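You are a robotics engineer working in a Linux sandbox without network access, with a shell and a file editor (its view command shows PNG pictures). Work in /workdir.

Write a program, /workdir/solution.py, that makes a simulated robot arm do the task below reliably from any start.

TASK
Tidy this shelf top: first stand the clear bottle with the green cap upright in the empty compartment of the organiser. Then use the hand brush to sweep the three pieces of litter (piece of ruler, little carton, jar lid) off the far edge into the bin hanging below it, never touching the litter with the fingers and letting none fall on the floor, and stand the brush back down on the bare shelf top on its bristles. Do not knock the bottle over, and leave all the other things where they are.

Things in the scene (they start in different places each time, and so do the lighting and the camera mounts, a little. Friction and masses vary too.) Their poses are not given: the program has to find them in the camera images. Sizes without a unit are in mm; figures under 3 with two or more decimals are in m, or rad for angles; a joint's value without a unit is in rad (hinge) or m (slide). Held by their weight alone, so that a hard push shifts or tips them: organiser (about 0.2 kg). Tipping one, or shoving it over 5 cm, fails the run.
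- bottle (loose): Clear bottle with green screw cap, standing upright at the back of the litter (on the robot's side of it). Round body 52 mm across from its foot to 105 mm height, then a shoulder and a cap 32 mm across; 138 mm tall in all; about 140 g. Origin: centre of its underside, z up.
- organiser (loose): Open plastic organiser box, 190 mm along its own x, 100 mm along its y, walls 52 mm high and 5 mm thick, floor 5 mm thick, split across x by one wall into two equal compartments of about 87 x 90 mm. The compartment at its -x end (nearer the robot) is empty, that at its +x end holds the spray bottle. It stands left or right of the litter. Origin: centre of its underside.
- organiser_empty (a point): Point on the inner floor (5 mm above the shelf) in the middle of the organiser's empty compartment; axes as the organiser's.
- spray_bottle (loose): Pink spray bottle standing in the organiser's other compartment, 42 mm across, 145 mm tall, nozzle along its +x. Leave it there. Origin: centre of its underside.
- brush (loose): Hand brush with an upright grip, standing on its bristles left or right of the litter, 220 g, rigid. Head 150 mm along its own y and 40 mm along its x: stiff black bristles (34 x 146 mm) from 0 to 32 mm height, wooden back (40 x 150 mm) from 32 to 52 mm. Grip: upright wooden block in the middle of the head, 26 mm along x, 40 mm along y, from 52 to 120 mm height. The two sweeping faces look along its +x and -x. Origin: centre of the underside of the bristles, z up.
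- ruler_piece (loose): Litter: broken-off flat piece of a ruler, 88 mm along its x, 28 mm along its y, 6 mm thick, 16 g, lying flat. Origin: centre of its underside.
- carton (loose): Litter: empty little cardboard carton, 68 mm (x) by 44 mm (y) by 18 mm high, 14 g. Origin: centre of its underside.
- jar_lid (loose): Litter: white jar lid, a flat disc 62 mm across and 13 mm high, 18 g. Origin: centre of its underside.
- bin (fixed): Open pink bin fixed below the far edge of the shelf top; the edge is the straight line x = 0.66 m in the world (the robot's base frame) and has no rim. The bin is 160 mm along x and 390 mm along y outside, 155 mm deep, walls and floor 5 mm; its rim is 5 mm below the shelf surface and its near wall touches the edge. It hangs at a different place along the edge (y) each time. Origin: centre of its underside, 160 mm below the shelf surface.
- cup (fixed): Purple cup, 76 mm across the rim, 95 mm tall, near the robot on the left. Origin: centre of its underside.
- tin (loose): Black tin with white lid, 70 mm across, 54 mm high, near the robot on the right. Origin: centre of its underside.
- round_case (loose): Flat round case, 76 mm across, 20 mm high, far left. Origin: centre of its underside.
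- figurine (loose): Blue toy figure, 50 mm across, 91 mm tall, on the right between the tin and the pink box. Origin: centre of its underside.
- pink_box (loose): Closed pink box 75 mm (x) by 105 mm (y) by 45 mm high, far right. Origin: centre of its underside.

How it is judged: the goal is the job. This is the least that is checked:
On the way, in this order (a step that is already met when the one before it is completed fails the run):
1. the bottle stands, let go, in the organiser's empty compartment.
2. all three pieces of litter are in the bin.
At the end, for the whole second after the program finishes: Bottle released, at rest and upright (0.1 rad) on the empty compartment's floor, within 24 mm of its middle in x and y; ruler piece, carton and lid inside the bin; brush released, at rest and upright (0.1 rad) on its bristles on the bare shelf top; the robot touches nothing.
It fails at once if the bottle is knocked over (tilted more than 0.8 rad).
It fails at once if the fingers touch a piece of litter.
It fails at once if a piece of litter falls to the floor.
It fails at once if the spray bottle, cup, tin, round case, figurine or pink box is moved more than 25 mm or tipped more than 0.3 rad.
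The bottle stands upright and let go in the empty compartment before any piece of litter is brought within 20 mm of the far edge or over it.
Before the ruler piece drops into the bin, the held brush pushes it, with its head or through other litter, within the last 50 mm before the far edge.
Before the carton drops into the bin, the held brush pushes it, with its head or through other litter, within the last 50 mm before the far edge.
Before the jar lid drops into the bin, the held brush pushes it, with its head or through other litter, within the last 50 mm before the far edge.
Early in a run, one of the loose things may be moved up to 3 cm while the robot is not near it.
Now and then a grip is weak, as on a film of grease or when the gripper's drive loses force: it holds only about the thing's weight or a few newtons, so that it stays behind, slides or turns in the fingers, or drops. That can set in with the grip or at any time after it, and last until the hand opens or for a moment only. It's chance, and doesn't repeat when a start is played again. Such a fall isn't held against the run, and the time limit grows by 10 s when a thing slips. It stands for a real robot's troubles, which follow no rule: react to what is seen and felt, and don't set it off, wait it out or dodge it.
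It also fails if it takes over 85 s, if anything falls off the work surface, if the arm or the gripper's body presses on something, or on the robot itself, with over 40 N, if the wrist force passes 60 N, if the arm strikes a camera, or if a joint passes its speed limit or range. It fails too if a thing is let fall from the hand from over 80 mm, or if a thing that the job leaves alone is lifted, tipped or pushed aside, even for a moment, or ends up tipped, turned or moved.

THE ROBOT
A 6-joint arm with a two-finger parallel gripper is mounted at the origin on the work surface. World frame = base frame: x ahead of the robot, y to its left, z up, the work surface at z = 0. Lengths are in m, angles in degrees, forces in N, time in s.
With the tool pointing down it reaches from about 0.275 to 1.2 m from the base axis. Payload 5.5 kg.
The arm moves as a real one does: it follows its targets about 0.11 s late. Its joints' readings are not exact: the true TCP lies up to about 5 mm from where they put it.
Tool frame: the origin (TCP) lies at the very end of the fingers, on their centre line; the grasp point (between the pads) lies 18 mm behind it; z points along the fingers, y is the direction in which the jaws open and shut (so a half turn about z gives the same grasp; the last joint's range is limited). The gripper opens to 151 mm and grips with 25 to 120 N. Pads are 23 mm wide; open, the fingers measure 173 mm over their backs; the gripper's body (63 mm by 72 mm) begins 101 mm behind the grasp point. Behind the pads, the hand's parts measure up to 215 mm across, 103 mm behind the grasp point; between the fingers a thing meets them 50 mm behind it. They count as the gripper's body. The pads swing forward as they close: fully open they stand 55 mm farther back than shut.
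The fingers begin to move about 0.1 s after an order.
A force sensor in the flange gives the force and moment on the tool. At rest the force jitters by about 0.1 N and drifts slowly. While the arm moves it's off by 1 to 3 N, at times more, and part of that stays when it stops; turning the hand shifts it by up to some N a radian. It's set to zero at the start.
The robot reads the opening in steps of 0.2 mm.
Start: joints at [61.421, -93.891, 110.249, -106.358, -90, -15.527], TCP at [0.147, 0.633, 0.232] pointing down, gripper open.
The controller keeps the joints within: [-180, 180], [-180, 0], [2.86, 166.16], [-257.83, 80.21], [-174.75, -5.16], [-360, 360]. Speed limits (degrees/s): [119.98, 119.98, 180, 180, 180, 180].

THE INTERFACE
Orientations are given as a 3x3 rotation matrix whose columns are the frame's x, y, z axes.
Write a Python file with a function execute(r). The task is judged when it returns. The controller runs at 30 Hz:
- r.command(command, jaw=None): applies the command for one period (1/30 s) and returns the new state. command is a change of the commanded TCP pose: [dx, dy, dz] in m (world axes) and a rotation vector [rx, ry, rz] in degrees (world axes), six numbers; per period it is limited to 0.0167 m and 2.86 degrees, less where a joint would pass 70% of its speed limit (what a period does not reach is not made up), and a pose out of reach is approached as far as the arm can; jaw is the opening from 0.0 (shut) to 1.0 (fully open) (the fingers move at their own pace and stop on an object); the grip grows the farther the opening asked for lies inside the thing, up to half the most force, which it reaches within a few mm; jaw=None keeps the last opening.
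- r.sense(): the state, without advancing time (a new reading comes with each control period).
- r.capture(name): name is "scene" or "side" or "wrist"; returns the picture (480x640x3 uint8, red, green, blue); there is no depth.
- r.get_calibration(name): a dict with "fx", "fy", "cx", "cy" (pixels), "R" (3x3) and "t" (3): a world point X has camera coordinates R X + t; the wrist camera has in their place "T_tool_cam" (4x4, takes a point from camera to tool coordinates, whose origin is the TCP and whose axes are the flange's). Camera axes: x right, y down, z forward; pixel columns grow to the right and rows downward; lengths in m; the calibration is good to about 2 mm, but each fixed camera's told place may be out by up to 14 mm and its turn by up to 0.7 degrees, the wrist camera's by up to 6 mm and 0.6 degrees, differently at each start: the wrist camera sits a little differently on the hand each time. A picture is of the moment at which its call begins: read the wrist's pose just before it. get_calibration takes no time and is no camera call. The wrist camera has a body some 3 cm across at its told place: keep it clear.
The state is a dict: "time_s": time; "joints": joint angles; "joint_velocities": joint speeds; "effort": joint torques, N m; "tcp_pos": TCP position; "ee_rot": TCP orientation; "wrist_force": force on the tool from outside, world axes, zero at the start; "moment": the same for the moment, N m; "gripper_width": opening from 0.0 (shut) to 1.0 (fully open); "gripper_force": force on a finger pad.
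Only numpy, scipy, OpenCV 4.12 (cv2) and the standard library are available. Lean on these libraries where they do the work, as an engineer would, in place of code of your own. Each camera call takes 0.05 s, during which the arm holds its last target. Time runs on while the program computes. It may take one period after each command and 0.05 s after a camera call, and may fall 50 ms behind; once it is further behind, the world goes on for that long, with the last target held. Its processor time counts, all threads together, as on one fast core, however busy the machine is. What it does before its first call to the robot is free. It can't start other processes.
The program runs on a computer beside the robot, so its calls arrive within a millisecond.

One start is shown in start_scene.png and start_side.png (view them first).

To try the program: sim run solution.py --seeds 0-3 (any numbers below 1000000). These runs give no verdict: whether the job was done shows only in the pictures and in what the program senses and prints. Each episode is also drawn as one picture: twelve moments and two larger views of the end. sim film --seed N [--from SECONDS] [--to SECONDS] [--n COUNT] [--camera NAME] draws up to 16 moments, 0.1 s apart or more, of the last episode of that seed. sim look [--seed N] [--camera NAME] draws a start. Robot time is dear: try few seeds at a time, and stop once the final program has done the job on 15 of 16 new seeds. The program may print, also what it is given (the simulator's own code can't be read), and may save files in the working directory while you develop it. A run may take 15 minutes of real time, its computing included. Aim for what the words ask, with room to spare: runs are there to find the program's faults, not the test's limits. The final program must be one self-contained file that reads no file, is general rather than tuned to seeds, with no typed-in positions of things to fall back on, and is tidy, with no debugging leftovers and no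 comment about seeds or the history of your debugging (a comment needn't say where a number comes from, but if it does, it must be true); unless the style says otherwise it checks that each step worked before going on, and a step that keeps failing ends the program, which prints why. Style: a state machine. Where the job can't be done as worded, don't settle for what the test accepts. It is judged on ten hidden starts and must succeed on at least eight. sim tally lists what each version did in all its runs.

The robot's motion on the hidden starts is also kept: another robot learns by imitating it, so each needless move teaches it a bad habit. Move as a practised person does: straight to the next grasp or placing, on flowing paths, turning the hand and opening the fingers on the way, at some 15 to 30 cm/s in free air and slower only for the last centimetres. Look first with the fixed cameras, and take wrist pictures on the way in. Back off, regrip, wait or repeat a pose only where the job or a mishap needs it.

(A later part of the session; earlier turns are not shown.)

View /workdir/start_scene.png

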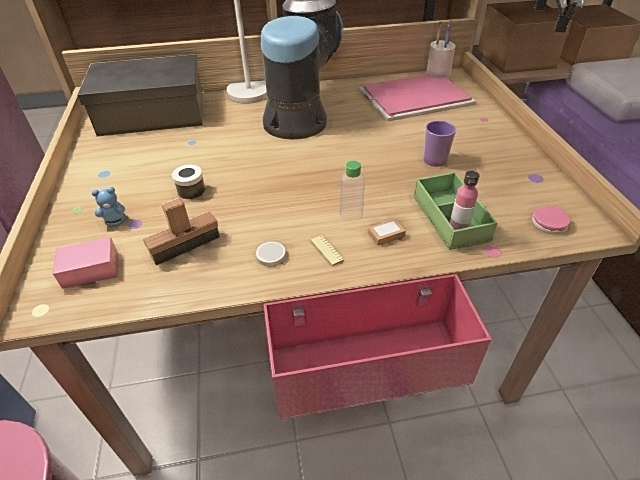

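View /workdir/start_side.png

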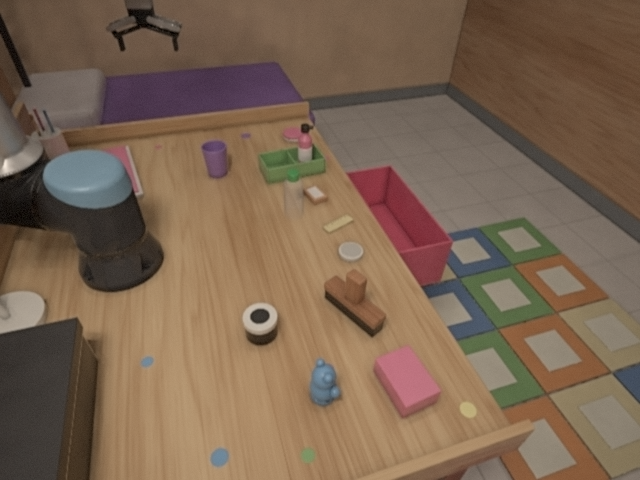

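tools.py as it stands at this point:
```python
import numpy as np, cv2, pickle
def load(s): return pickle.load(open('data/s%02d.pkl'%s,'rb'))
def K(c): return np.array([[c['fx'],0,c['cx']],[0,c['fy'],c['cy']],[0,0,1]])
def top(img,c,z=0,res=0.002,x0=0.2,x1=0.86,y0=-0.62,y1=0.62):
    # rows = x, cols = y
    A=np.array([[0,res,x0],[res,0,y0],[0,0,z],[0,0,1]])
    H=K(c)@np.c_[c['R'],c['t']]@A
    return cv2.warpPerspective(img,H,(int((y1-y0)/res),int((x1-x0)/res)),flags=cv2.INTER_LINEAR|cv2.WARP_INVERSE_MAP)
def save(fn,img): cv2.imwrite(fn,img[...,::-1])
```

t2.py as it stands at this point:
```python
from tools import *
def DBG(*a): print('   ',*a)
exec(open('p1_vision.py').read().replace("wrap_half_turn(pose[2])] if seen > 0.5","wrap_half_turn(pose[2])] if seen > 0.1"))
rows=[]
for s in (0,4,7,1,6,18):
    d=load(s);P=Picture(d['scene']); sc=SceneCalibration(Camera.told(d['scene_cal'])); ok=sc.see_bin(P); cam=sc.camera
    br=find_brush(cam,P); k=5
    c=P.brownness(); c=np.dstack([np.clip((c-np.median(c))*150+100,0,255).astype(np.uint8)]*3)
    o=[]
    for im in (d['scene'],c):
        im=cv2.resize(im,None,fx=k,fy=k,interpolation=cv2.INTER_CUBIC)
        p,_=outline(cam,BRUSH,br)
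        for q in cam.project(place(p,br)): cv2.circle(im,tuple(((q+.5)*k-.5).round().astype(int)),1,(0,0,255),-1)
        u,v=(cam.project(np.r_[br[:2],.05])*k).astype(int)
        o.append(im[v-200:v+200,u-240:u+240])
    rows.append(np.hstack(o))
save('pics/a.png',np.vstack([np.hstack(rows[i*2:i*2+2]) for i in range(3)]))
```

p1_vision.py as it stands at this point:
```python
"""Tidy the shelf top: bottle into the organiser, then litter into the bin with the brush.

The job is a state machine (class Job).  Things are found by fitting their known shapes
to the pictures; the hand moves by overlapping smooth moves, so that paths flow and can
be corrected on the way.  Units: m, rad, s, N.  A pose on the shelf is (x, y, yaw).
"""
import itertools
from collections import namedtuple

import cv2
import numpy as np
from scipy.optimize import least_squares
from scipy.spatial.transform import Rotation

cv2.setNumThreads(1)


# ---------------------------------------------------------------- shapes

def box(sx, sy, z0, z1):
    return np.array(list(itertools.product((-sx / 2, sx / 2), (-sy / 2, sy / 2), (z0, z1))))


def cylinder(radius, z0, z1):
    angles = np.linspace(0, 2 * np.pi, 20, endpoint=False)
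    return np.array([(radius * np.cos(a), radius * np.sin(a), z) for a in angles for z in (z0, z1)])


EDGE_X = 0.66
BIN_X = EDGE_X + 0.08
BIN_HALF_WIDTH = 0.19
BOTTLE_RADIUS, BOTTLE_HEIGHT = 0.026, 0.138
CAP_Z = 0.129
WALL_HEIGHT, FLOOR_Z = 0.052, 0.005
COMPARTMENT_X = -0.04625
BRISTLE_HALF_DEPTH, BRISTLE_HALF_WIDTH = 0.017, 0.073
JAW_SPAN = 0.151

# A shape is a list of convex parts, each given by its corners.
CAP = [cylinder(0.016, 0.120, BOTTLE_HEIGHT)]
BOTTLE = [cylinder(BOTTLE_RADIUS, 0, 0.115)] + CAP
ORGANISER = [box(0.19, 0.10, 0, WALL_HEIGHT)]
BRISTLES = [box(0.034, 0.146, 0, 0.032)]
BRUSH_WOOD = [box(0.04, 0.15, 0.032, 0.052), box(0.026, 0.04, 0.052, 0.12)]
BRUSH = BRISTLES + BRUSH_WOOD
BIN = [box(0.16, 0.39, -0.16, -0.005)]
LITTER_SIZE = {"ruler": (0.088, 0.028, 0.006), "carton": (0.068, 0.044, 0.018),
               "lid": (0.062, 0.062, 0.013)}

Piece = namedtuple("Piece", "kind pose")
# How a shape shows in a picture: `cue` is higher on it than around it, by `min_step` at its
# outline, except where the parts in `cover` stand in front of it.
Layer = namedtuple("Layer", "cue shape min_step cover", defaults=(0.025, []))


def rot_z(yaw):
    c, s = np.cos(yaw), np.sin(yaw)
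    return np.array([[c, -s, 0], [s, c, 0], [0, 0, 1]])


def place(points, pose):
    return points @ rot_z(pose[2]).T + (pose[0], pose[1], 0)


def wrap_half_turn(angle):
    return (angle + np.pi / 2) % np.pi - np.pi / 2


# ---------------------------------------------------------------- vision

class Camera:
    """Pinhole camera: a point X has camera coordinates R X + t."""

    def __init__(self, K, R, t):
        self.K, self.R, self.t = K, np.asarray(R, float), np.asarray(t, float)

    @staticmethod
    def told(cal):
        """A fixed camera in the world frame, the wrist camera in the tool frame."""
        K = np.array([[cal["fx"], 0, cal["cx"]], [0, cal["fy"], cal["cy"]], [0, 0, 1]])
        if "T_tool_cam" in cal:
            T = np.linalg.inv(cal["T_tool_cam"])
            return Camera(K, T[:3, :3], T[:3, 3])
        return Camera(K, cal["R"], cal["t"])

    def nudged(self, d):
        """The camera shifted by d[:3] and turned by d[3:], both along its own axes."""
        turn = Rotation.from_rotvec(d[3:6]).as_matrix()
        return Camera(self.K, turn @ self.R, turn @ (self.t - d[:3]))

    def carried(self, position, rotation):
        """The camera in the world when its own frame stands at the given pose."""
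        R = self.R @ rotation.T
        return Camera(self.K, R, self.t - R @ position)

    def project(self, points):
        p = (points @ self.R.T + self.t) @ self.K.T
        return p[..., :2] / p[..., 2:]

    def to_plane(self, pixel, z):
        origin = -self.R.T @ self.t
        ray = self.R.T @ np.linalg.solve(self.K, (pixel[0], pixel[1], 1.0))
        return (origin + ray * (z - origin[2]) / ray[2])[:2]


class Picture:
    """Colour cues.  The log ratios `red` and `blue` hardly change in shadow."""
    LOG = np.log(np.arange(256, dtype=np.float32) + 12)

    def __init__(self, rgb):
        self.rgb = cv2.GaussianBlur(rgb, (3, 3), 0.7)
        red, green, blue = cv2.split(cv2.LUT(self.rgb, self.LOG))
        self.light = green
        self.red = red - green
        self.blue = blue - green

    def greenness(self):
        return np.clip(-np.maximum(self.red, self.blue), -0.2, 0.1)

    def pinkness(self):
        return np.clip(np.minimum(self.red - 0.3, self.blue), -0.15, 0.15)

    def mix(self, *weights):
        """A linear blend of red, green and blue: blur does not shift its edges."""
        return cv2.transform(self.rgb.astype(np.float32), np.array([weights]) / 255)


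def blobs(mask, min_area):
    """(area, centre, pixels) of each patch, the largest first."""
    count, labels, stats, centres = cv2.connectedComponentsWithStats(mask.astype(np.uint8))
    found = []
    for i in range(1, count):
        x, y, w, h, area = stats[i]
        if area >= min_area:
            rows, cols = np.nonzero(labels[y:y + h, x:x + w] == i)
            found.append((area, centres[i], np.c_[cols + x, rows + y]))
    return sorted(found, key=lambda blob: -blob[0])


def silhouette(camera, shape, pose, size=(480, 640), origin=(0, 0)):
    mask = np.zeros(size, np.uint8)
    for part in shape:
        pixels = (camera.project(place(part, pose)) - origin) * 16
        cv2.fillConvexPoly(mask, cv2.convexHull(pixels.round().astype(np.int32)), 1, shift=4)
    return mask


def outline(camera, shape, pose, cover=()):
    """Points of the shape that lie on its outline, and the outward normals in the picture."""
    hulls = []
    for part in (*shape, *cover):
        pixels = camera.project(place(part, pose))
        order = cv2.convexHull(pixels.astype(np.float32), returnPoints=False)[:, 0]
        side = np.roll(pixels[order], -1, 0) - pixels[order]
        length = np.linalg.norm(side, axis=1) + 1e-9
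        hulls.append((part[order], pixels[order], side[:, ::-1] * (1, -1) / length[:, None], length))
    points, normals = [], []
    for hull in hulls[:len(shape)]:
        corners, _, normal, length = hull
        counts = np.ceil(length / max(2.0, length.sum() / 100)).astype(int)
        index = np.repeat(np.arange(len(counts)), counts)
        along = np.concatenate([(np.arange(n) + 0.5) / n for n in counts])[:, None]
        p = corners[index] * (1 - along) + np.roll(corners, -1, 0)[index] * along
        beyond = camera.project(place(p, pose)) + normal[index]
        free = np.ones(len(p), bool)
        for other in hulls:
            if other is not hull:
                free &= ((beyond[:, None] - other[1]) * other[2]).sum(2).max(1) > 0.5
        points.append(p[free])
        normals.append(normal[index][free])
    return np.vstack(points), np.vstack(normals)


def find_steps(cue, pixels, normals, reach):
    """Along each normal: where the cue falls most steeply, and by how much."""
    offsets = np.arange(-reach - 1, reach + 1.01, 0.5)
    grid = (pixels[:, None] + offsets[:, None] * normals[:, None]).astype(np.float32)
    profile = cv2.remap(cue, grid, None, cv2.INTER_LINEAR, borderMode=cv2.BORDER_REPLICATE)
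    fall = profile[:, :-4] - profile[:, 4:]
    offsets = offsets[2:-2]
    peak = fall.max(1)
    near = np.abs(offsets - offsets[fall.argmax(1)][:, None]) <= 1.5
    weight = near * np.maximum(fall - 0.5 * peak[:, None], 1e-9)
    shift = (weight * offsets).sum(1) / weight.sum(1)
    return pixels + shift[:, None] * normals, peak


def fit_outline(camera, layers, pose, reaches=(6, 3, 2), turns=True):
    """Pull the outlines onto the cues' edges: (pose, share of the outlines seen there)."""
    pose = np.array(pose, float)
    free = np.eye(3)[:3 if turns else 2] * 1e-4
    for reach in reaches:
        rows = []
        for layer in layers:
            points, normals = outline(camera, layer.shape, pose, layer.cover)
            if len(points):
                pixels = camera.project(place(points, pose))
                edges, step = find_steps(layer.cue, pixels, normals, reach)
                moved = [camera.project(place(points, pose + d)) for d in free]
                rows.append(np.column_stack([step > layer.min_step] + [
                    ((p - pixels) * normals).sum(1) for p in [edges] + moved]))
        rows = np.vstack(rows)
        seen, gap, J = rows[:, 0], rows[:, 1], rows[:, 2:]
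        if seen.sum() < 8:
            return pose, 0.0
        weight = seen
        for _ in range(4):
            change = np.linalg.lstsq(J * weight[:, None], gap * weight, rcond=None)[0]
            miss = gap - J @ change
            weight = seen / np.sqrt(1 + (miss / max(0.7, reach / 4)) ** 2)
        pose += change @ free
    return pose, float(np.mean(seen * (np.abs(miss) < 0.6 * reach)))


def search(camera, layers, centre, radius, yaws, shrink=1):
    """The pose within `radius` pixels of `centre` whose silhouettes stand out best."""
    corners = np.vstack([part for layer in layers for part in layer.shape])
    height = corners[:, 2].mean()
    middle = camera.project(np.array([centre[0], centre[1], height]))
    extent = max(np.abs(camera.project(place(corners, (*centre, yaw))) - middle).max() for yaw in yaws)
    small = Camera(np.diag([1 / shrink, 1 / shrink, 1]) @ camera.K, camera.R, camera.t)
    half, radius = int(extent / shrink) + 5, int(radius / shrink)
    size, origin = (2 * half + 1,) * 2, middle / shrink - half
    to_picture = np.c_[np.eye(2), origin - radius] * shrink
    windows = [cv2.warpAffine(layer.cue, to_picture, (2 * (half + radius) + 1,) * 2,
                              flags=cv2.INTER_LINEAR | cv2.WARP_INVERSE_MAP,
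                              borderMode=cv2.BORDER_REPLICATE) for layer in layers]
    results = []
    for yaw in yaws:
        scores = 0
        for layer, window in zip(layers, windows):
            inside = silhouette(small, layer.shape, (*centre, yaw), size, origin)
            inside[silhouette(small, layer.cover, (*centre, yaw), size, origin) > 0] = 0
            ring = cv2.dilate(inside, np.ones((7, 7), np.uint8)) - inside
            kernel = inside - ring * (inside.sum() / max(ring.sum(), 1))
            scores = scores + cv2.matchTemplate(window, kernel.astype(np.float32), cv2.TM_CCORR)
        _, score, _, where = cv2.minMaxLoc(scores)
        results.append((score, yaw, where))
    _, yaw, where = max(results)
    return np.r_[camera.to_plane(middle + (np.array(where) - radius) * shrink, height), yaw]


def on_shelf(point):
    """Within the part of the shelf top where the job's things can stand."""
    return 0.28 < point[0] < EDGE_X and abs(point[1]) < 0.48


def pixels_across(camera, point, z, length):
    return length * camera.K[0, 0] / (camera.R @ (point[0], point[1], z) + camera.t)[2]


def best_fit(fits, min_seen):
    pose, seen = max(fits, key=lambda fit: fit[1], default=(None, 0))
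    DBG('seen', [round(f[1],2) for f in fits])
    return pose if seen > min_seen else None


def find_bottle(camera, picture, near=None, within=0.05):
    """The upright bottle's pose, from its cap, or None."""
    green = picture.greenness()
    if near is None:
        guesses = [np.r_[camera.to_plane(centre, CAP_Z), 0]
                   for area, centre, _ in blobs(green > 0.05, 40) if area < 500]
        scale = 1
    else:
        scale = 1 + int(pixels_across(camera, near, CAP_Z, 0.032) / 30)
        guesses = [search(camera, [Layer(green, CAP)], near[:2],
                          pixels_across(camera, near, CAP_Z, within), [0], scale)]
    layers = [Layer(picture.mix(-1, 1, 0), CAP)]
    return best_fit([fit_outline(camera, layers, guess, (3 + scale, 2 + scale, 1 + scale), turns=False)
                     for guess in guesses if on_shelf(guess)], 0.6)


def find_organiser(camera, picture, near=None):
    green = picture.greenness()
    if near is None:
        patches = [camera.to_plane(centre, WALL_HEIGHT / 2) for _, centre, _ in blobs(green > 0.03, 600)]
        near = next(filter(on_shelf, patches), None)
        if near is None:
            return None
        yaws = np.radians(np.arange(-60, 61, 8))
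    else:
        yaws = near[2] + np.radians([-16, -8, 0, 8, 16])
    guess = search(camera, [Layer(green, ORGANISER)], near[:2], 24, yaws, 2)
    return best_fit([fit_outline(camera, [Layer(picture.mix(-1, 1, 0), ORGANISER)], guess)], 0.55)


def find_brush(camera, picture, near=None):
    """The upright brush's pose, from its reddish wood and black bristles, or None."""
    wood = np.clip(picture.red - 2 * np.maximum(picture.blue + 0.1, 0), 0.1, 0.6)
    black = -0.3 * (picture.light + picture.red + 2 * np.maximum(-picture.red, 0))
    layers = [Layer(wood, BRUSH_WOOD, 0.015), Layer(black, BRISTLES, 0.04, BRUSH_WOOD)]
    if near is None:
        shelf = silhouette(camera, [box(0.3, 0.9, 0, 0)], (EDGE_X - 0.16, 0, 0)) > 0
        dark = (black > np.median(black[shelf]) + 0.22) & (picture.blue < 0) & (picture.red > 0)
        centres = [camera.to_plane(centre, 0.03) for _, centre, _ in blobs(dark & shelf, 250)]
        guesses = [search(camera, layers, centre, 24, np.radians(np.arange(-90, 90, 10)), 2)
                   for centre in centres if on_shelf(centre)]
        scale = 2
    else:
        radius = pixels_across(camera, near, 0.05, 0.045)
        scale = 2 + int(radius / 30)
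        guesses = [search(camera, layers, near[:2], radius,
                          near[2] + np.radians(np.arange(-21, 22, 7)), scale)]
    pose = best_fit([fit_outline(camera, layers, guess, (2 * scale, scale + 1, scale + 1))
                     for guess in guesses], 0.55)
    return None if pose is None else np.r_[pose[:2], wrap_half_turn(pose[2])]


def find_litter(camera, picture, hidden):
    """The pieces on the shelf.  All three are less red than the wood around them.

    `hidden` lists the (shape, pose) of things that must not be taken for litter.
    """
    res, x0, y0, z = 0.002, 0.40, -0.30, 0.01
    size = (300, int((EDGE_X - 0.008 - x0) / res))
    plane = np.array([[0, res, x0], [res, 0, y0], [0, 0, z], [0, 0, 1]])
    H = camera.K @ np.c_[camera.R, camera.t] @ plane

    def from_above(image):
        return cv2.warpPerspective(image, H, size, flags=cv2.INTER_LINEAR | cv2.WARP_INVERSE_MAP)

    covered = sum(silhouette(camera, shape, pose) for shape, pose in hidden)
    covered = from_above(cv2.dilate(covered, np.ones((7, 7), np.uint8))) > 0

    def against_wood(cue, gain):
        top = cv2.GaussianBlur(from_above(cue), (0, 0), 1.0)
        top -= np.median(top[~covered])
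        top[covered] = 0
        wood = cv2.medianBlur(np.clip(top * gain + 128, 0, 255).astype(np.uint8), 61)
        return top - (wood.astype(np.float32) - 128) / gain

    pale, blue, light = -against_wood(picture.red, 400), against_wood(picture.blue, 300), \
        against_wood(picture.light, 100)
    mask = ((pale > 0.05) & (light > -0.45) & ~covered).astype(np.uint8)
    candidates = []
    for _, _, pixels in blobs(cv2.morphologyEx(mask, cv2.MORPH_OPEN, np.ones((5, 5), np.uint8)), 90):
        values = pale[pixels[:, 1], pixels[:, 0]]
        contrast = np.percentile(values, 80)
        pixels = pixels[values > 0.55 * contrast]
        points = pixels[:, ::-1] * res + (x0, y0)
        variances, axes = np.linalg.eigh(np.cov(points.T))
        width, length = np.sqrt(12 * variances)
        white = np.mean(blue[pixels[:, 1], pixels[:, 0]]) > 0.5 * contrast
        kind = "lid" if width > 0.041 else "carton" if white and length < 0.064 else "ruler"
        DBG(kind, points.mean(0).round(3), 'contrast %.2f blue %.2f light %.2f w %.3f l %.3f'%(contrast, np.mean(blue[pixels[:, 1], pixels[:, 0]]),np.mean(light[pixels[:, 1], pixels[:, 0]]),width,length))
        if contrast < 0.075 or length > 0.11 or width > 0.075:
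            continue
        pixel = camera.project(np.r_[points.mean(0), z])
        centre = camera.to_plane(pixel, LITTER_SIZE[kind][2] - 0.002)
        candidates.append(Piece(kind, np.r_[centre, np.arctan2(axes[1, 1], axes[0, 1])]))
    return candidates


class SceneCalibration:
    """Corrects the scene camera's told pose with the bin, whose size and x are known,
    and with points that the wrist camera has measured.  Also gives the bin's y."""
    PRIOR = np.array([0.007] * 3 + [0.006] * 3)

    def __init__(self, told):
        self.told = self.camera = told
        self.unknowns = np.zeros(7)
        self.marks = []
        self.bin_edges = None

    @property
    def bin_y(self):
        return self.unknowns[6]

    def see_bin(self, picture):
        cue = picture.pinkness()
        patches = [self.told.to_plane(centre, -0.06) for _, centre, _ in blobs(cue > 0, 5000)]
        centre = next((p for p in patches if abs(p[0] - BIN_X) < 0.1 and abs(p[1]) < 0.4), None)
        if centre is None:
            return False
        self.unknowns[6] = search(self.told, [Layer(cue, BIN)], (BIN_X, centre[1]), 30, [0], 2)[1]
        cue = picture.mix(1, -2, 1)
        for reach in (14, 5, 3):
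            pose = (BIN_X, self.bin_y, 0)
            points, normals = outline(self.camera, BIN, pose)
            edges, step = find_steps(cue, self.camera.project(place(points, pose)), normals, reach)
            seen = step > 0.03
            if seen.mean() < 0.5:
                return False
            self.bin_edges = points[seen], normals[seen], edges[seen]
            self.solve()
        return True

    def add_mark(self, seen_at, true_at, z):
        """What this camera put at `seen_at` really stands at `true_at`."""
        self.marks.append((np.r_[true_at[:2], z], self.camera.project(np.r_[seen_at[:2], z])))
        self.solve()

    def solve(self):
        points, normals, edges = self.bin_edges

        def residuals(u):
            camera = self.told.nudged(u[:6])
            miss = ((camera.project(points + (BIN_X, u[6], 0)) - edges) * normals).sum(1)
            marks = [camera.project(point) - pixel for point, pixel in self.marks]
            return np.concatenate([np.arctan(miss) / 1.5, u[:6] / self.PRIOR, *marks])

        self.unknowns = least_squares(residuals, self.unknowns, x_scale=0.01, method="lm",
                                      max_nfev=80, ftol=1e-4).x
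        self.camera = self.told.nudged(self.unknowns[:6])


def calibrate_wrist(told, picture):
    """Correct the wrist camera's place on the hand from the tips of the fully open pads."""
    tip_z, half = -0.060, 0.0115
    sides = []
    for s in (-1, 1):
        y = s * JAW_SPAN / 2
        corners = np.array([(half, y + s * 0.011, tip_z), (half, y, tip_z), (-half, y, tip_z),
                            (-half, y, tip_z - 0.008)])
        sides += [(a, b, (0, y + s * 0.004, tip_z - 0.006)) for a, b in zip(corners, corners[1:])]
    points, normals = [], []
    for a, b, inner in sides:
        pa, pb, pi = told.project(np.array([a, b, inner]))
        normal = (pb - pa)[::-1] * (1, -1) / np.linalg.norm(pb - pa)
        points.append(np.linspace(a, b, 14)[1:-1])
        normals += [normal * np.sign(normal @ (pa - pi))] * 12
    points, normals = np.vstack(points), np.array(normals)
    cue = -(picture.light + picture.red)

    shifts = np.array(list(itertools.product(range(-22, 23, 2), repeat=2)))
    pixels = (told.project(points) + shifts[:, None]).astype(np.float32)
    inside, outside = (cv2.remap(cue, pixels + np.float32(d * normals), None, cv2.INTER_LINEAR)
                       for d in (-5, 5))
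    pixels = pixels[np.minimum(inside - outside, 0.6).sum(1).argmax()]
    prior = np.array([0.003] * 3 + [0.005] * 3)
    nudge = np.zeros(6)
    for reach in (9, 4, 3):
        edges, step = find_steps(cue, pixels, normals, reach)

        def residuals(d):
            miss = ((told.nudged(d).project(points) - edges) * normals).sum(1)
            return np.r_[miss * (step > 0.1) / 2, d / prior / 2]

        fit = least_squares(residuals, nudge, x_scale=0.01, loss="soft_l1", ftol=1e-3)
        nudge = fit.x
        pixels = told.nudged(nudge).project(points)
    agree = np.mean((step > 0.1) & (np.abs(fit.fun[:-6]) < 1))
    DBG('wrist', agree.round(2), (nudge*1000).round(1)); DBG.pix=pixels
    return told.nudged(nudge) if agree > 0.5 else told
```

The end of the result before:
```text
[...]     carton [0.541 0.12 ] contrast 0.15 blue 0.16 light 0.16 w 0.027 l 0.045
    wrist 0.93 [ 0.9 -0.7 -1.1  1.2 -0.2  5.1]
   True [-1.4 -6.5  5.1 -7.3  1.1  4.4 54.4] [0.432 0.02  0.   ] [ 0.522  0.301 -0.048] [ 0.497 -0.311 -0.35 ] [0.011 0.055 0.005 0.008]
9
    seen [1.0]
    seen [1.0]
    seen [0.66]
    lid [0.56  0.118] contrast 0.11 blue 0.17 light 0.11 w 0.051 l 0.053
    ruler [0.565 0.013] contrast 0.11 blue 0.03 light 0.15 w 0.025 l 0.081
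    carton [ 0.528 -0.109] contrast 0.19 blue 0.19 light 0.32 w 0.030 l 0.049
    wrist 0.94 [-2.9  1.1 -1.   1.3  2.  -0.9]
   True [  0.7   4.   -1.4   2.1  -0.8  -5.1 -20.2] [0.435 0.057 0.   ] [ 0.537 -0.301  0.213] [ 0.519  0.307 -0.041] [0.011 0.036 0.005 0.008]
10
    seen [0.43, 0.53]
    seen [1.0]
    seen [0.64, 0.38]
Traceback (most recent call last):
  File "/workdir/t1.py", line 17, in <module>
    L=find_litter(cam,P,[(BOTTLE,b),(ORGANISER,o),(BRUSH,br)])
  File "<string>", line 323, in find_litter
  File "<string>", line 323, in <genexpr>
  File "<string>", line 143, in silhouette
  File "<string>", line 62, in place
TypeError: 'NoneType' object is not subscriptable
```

```bash
cd /workdir; cat > t2.py <<'E'
from tools import *
def DBG(*a): print('   ',*a,end='')
exec(open('p1_vision.py').read().replace("if seen > min_seen","if seen > 0.1"))
rows=[];caps=[]
for s in range(24):
    print('\n',s,end='')
    d=load(s);P=Picture(d['scene']); sc=SceneCalibration(Camera.told(d['scene_cal'])); ok=sc.see_bin(P); cam=sc.camera
    for f,shape,k,z,w,h,out in ((find_brush,BRUSH,3,.05,150,120,rows),(find_bottle,CAP,5,.129,75,75,caps)):
        br=f(cam,P)
        im=cv2.resize(d['scene'],None,fx=k,fy=k,interpolation=cv2.INTER_CUBIC)
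        p,_=outline(cam,shape,br)
        for q in cam.project(place(p,br)): cv2.circle(im,tuple(((q+.5)*k-.5).round().astype(int)),1,(0,0,255),-1)
        u,v=(cam.project(np.r_[br[:2],z])*k).astype(int)
        out.append(im[v-h:v+h,u-w:u+w])
save('pics/a.png',np.vstack([np.hstack(rows[i*6:i*6+6]) for i in range(4)]+[np.hstack(caps[i*12:i*12+12]) for i in range(2)]))
E
python3 t2.py
```

View /workdir/pics/a.png

```text

 0    seen [0.82]    seen [1.0]
 1    seen [0.75]    seen [0.95]
 2    seen [0.87]    seen [0.57, 1.0]
 3    seen [0.82]    seen [1.0]
 4    seen [0.73, 0.31]    seen [0.36, 1.0]
 5    seen [0.75]    seen [1.0]
 6    seen [0.83]    seen [1.0]
 7    seen [0.91]    seen [0.61, 1.0]
 8    seen [0.59, 0.42]    seen [1.0]
 9    seen [0.66]    seen [1.0]
 10    seen [0.64, 0.38]    seen [0.43, 0.53]
 11    seen [0.78, 0.78]    seen [0.87]
 12    seen [0.97]    seen [1.0]
 13    seen [0.8]    seen [1.0]
 14    seen []
Traceback (most recent call last):
  File "/workdir/t2.py", line 11, in <module>
    p,_=outline(cam,shape,br)
        ~~~~~~~^^^^^^^^^^^^^^
  File "<string>", line 152, in outline
  File "<string>", line 62, in place
TypeError: 'NoneType' object is not subscriptable
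```

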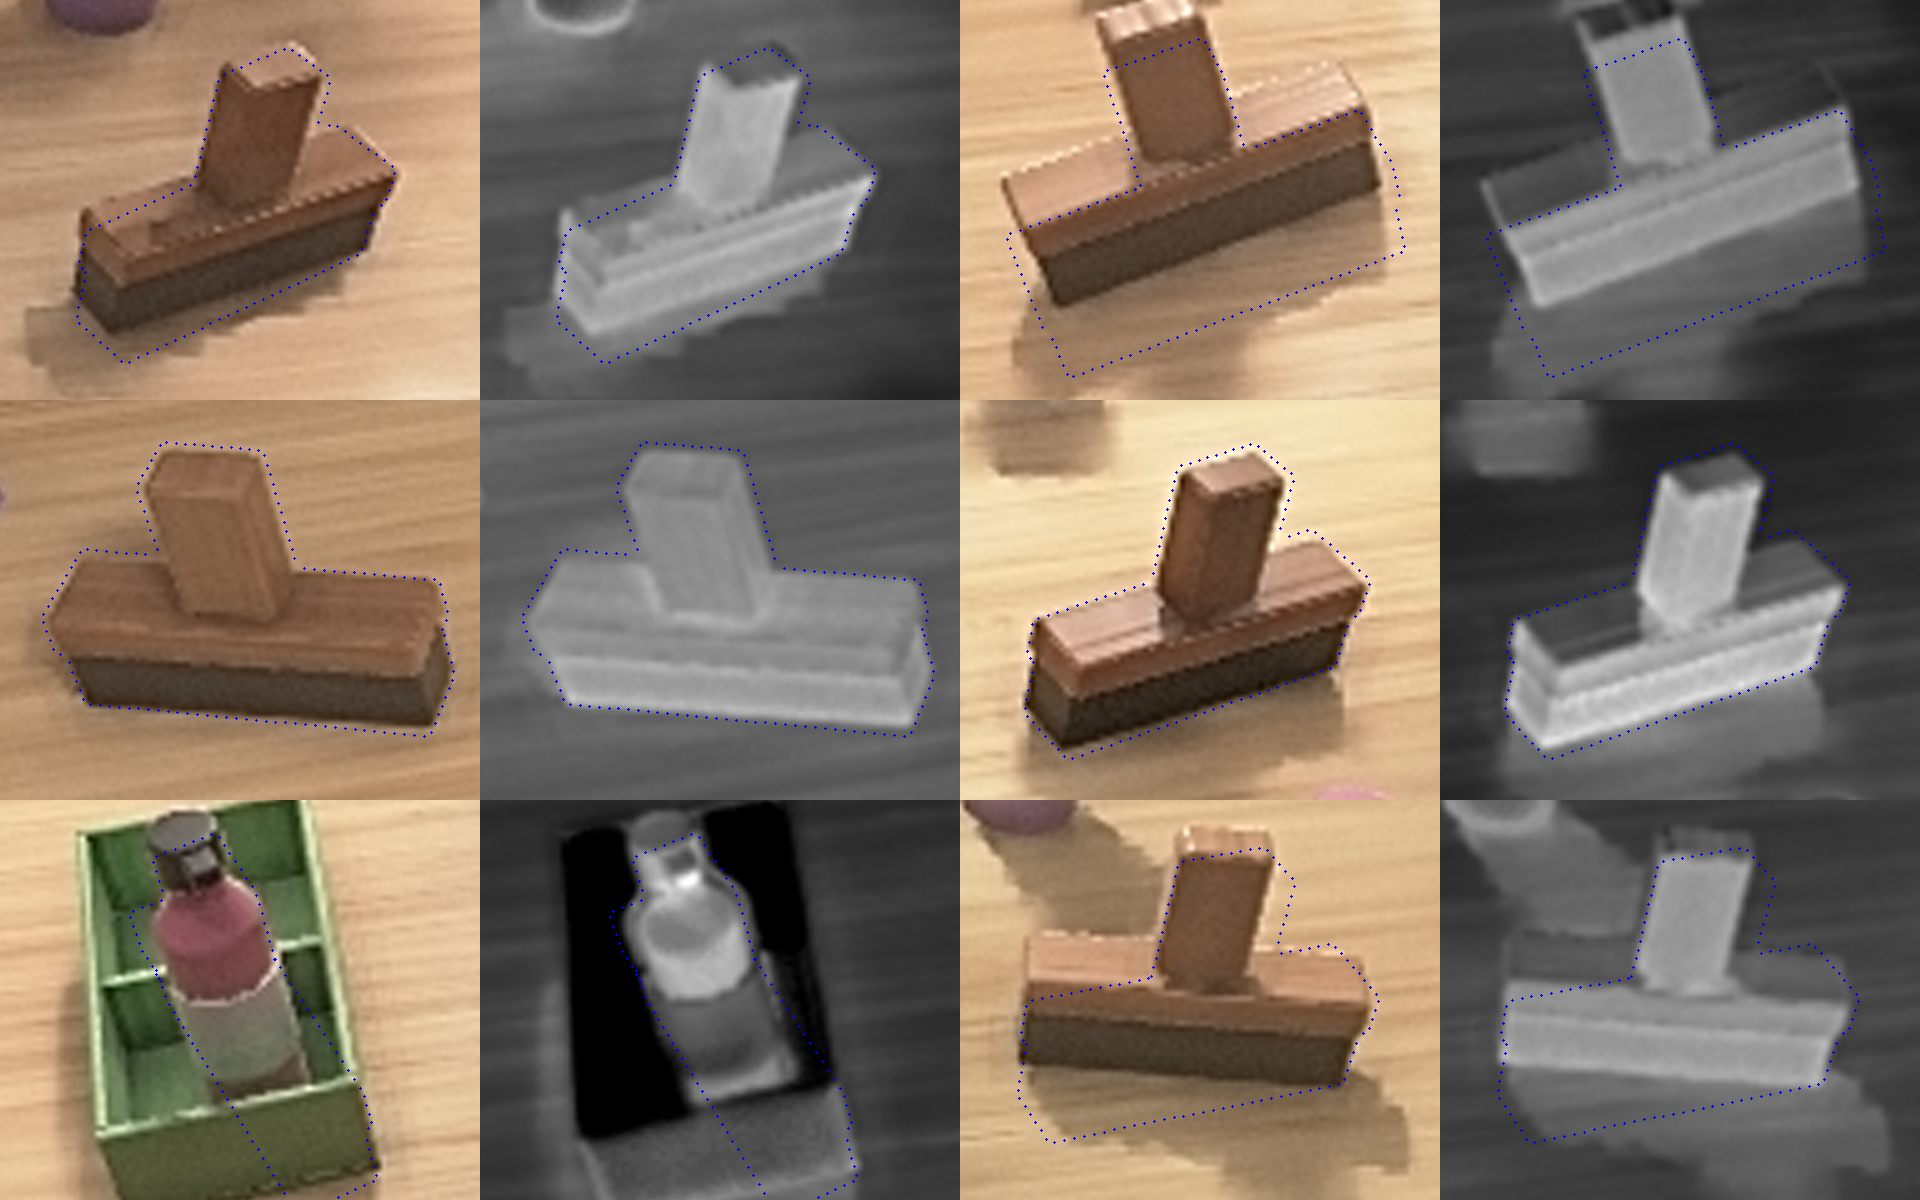

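```bash
cd /workdir; python3 - <<'E'
s=open('p1_vision.py').read()
a=s.index("        shelf = silhouette(camera, [box(0.3"); b=s.index("        scale = 2\n")
s=s[:a]+'''        guesses = [search(camera, layers, (EDGE_X - 0.17, y), pixels_across(camera, (EDGE_X, y), 0, 0.08),
                          np.radians(np.arange(-60, 61, 10)), 2) for y in np.arange(-0.36, 0.37, 0.12)]
'''+s[b:]
open('p1_vision.py','w').write(s)
E
python3 t2.py
```

View /workdir/pics/a.png

```text

 0    seen [0.3, 0.3, 0.18, 0.19, 0.24, 0.81, 0.81]    seen [1.0]
 1    seen [0.29, 0.25, 0.13, 0.2, 0.28, 0.74, 0.75]    seen [0.95]
 2    seen [0.2, 0.41, 0.17, 0.21, 0.21, 0.87, 0.88]    seen [0.57, 1.0]
 3    seen [0.89, 0.79, 0.3, 0.17, 0.29, 0.21, 0.19]    seen [1.0]
 4    seen [0.76, 0.76, 0.22, 0.26, 0.19, 0.32, 0.23]    seen [0.36, 1.0]
 5    seen [0.71, 0.73, 0.16, 0.25, 0.14, 0.29, 0.26]    seen [1.0]
 6    seen [0.19, 0.22, 0.22, 0.2, 0.2, 0.83, 0.83]    seen [1.0]
 7    seen [0.91, 0.91, 0.36, 0.21, 0.18, 0.31, 0.32]    seen [0.61, 1.0]
 8    seen [0.63, 0.67, 0.0, 0.21, 0.14, 0.3, 0.25]    seen [1.0]
 9    seen [0.23, 0.29, 0.18, 0.27, 0.14, 0.67, 0.66]    seen [1.0]
 10
Traceback (most recent call last):
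  File "/workdir/t2.py", line 9, in <module>
    br=f(cam,P)
  File "<string>", line 302, in find_brush
  File "<string>", line 202, in fit_outline
ValueError: need at least one array to concatenate
```

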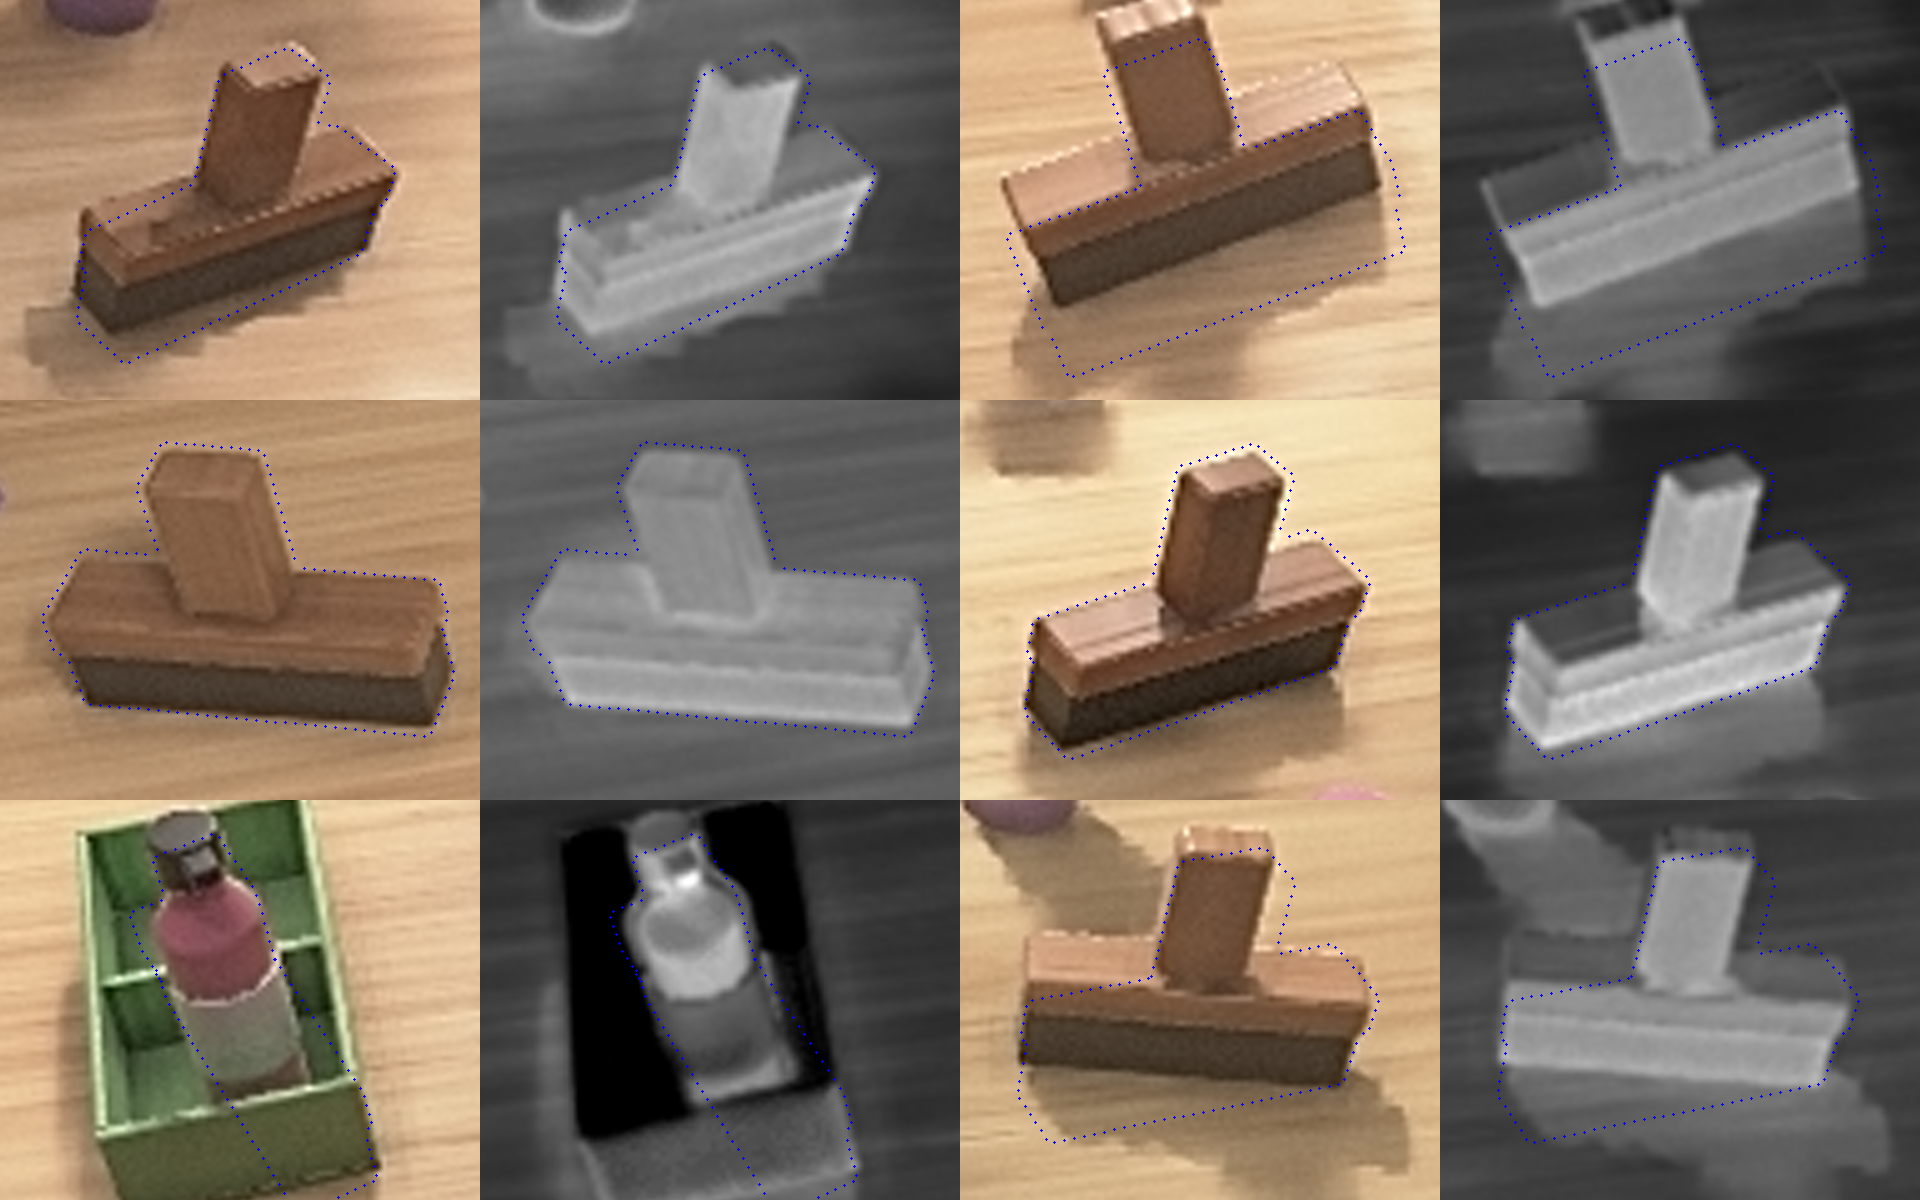

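```bash
cd /workdir; python3 - <<'E'
s=open('p1_vision.py').read()
s=s.replace('''        pose += change @ free
''','''        if np.abs(J @ change).max() > 3 * reach:
            return pose, 0.0
        pose += change @ free
''')
open('p1_vision.py','w').write(s)
E
rm pics/a.png; python3 t2.py
```

```text

 0    seen [0.3, 0.3, 0.18, 0.19, 0.24, 0.81, 0.81]    seen [1.0]
 1    seen [0.29, 0.25, 0.13, 0.2, 0.28, 0.74, 0.75]    seen [0.95]
 2    seen [0.2, 0.41, 0.17, 0.21, 0.21, 0.87, 0.88]    seen [0.57, 1.0]
 3    seen [0.89, 0.79, 0.3, 0.17, 0.29, 0.21, 0.19]    seen [1.0]
 4    seen [0.76, 0.76, 0.22, 0.26, 0.19, 0.32, 0.23]    seen [0.36, 1.0]
 5    seen [0.71, 0.73, 0.16, 0.25, 0.14, 0.29, 0.26]    seen [1.0]
 6    seen [0.19, 0.22, 0.22, 0.2, 0.2, 0.83, 0.83]    seen [1.0]
 7    seen [0.91, 0.91, 0.36, 0.21, 0.18, 0.31, 0.32]    seen [0.61, 1.0]
 8    seen [0.63, 0.67, 0.0, 0.21, 0.14, 0.3, 0.25]    seen [1.0]
 9    seen [0.23, 0.29, 0.18, 0.27, 0.14, 0.67, 0.66]    seen [1.0]
 10    seen [0.27, 0.25, 0.0, 0.0, 0.25, 0.66, 0.64]    seen [0.43, 0.53]
 11    seen [0.78, 0.78, 0.27, 0.15, 0.17, 0.2, 0.29]    seen [0.87]
 12    seen [0.25, 0.22, 0.23, 0.22, 0.29, 0.97, 0.97]    seen [1.0]
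 13    seen [0.66, 0.75, 0.25, 0.17, 0.25, 0.33, 0.34]    seen [1.0]
 14    seen [0.97, 0.97, 0.29, 0.29, 0.16, 0.26, 0.26]    seen [1.0]
 15    seen [0.76, 0.76, 0.31, 0.24, 0.18, 0.24, 0.24]    seen [0.97]
 16    seen [0.62, 0.66, 0.23, 0.27, 0.17, 0.23, 0.22]    seen [1.0]
 17    seen [0.82, 0.81, 0.4, 0.22, 0.15, 0.35, 0.35]    seen [1.0]
 18    seen [0.27, 0.18, 0.1, 0.17, 0.28, 0.8, 0.77]    seen [1.0]
 19    seen [0.79, 0.79, 0.29, 0.3, 0.23, 0.39, 0.39]    seen [0.42, 1.0]
 20    seen [0.21, 0.22, 0.25, 0.27, 0.3, 0.8, 0.8]    seen [1.0]
 21    seen [0.88, 0.88, 0.36, 0.19, 0.24, 0.24, 0.18]    seen [1.0]
 22    seen [0.86, 0.86, 0.33, 0.2, 0.18, 0.27, 0.26]    seen [0.94]
 23    seen [0.72, 0.72, 0.27, 0.23, 0.15, 0.3, 0.23]    seen [1.0]
```

View /workdir/pics/a.png

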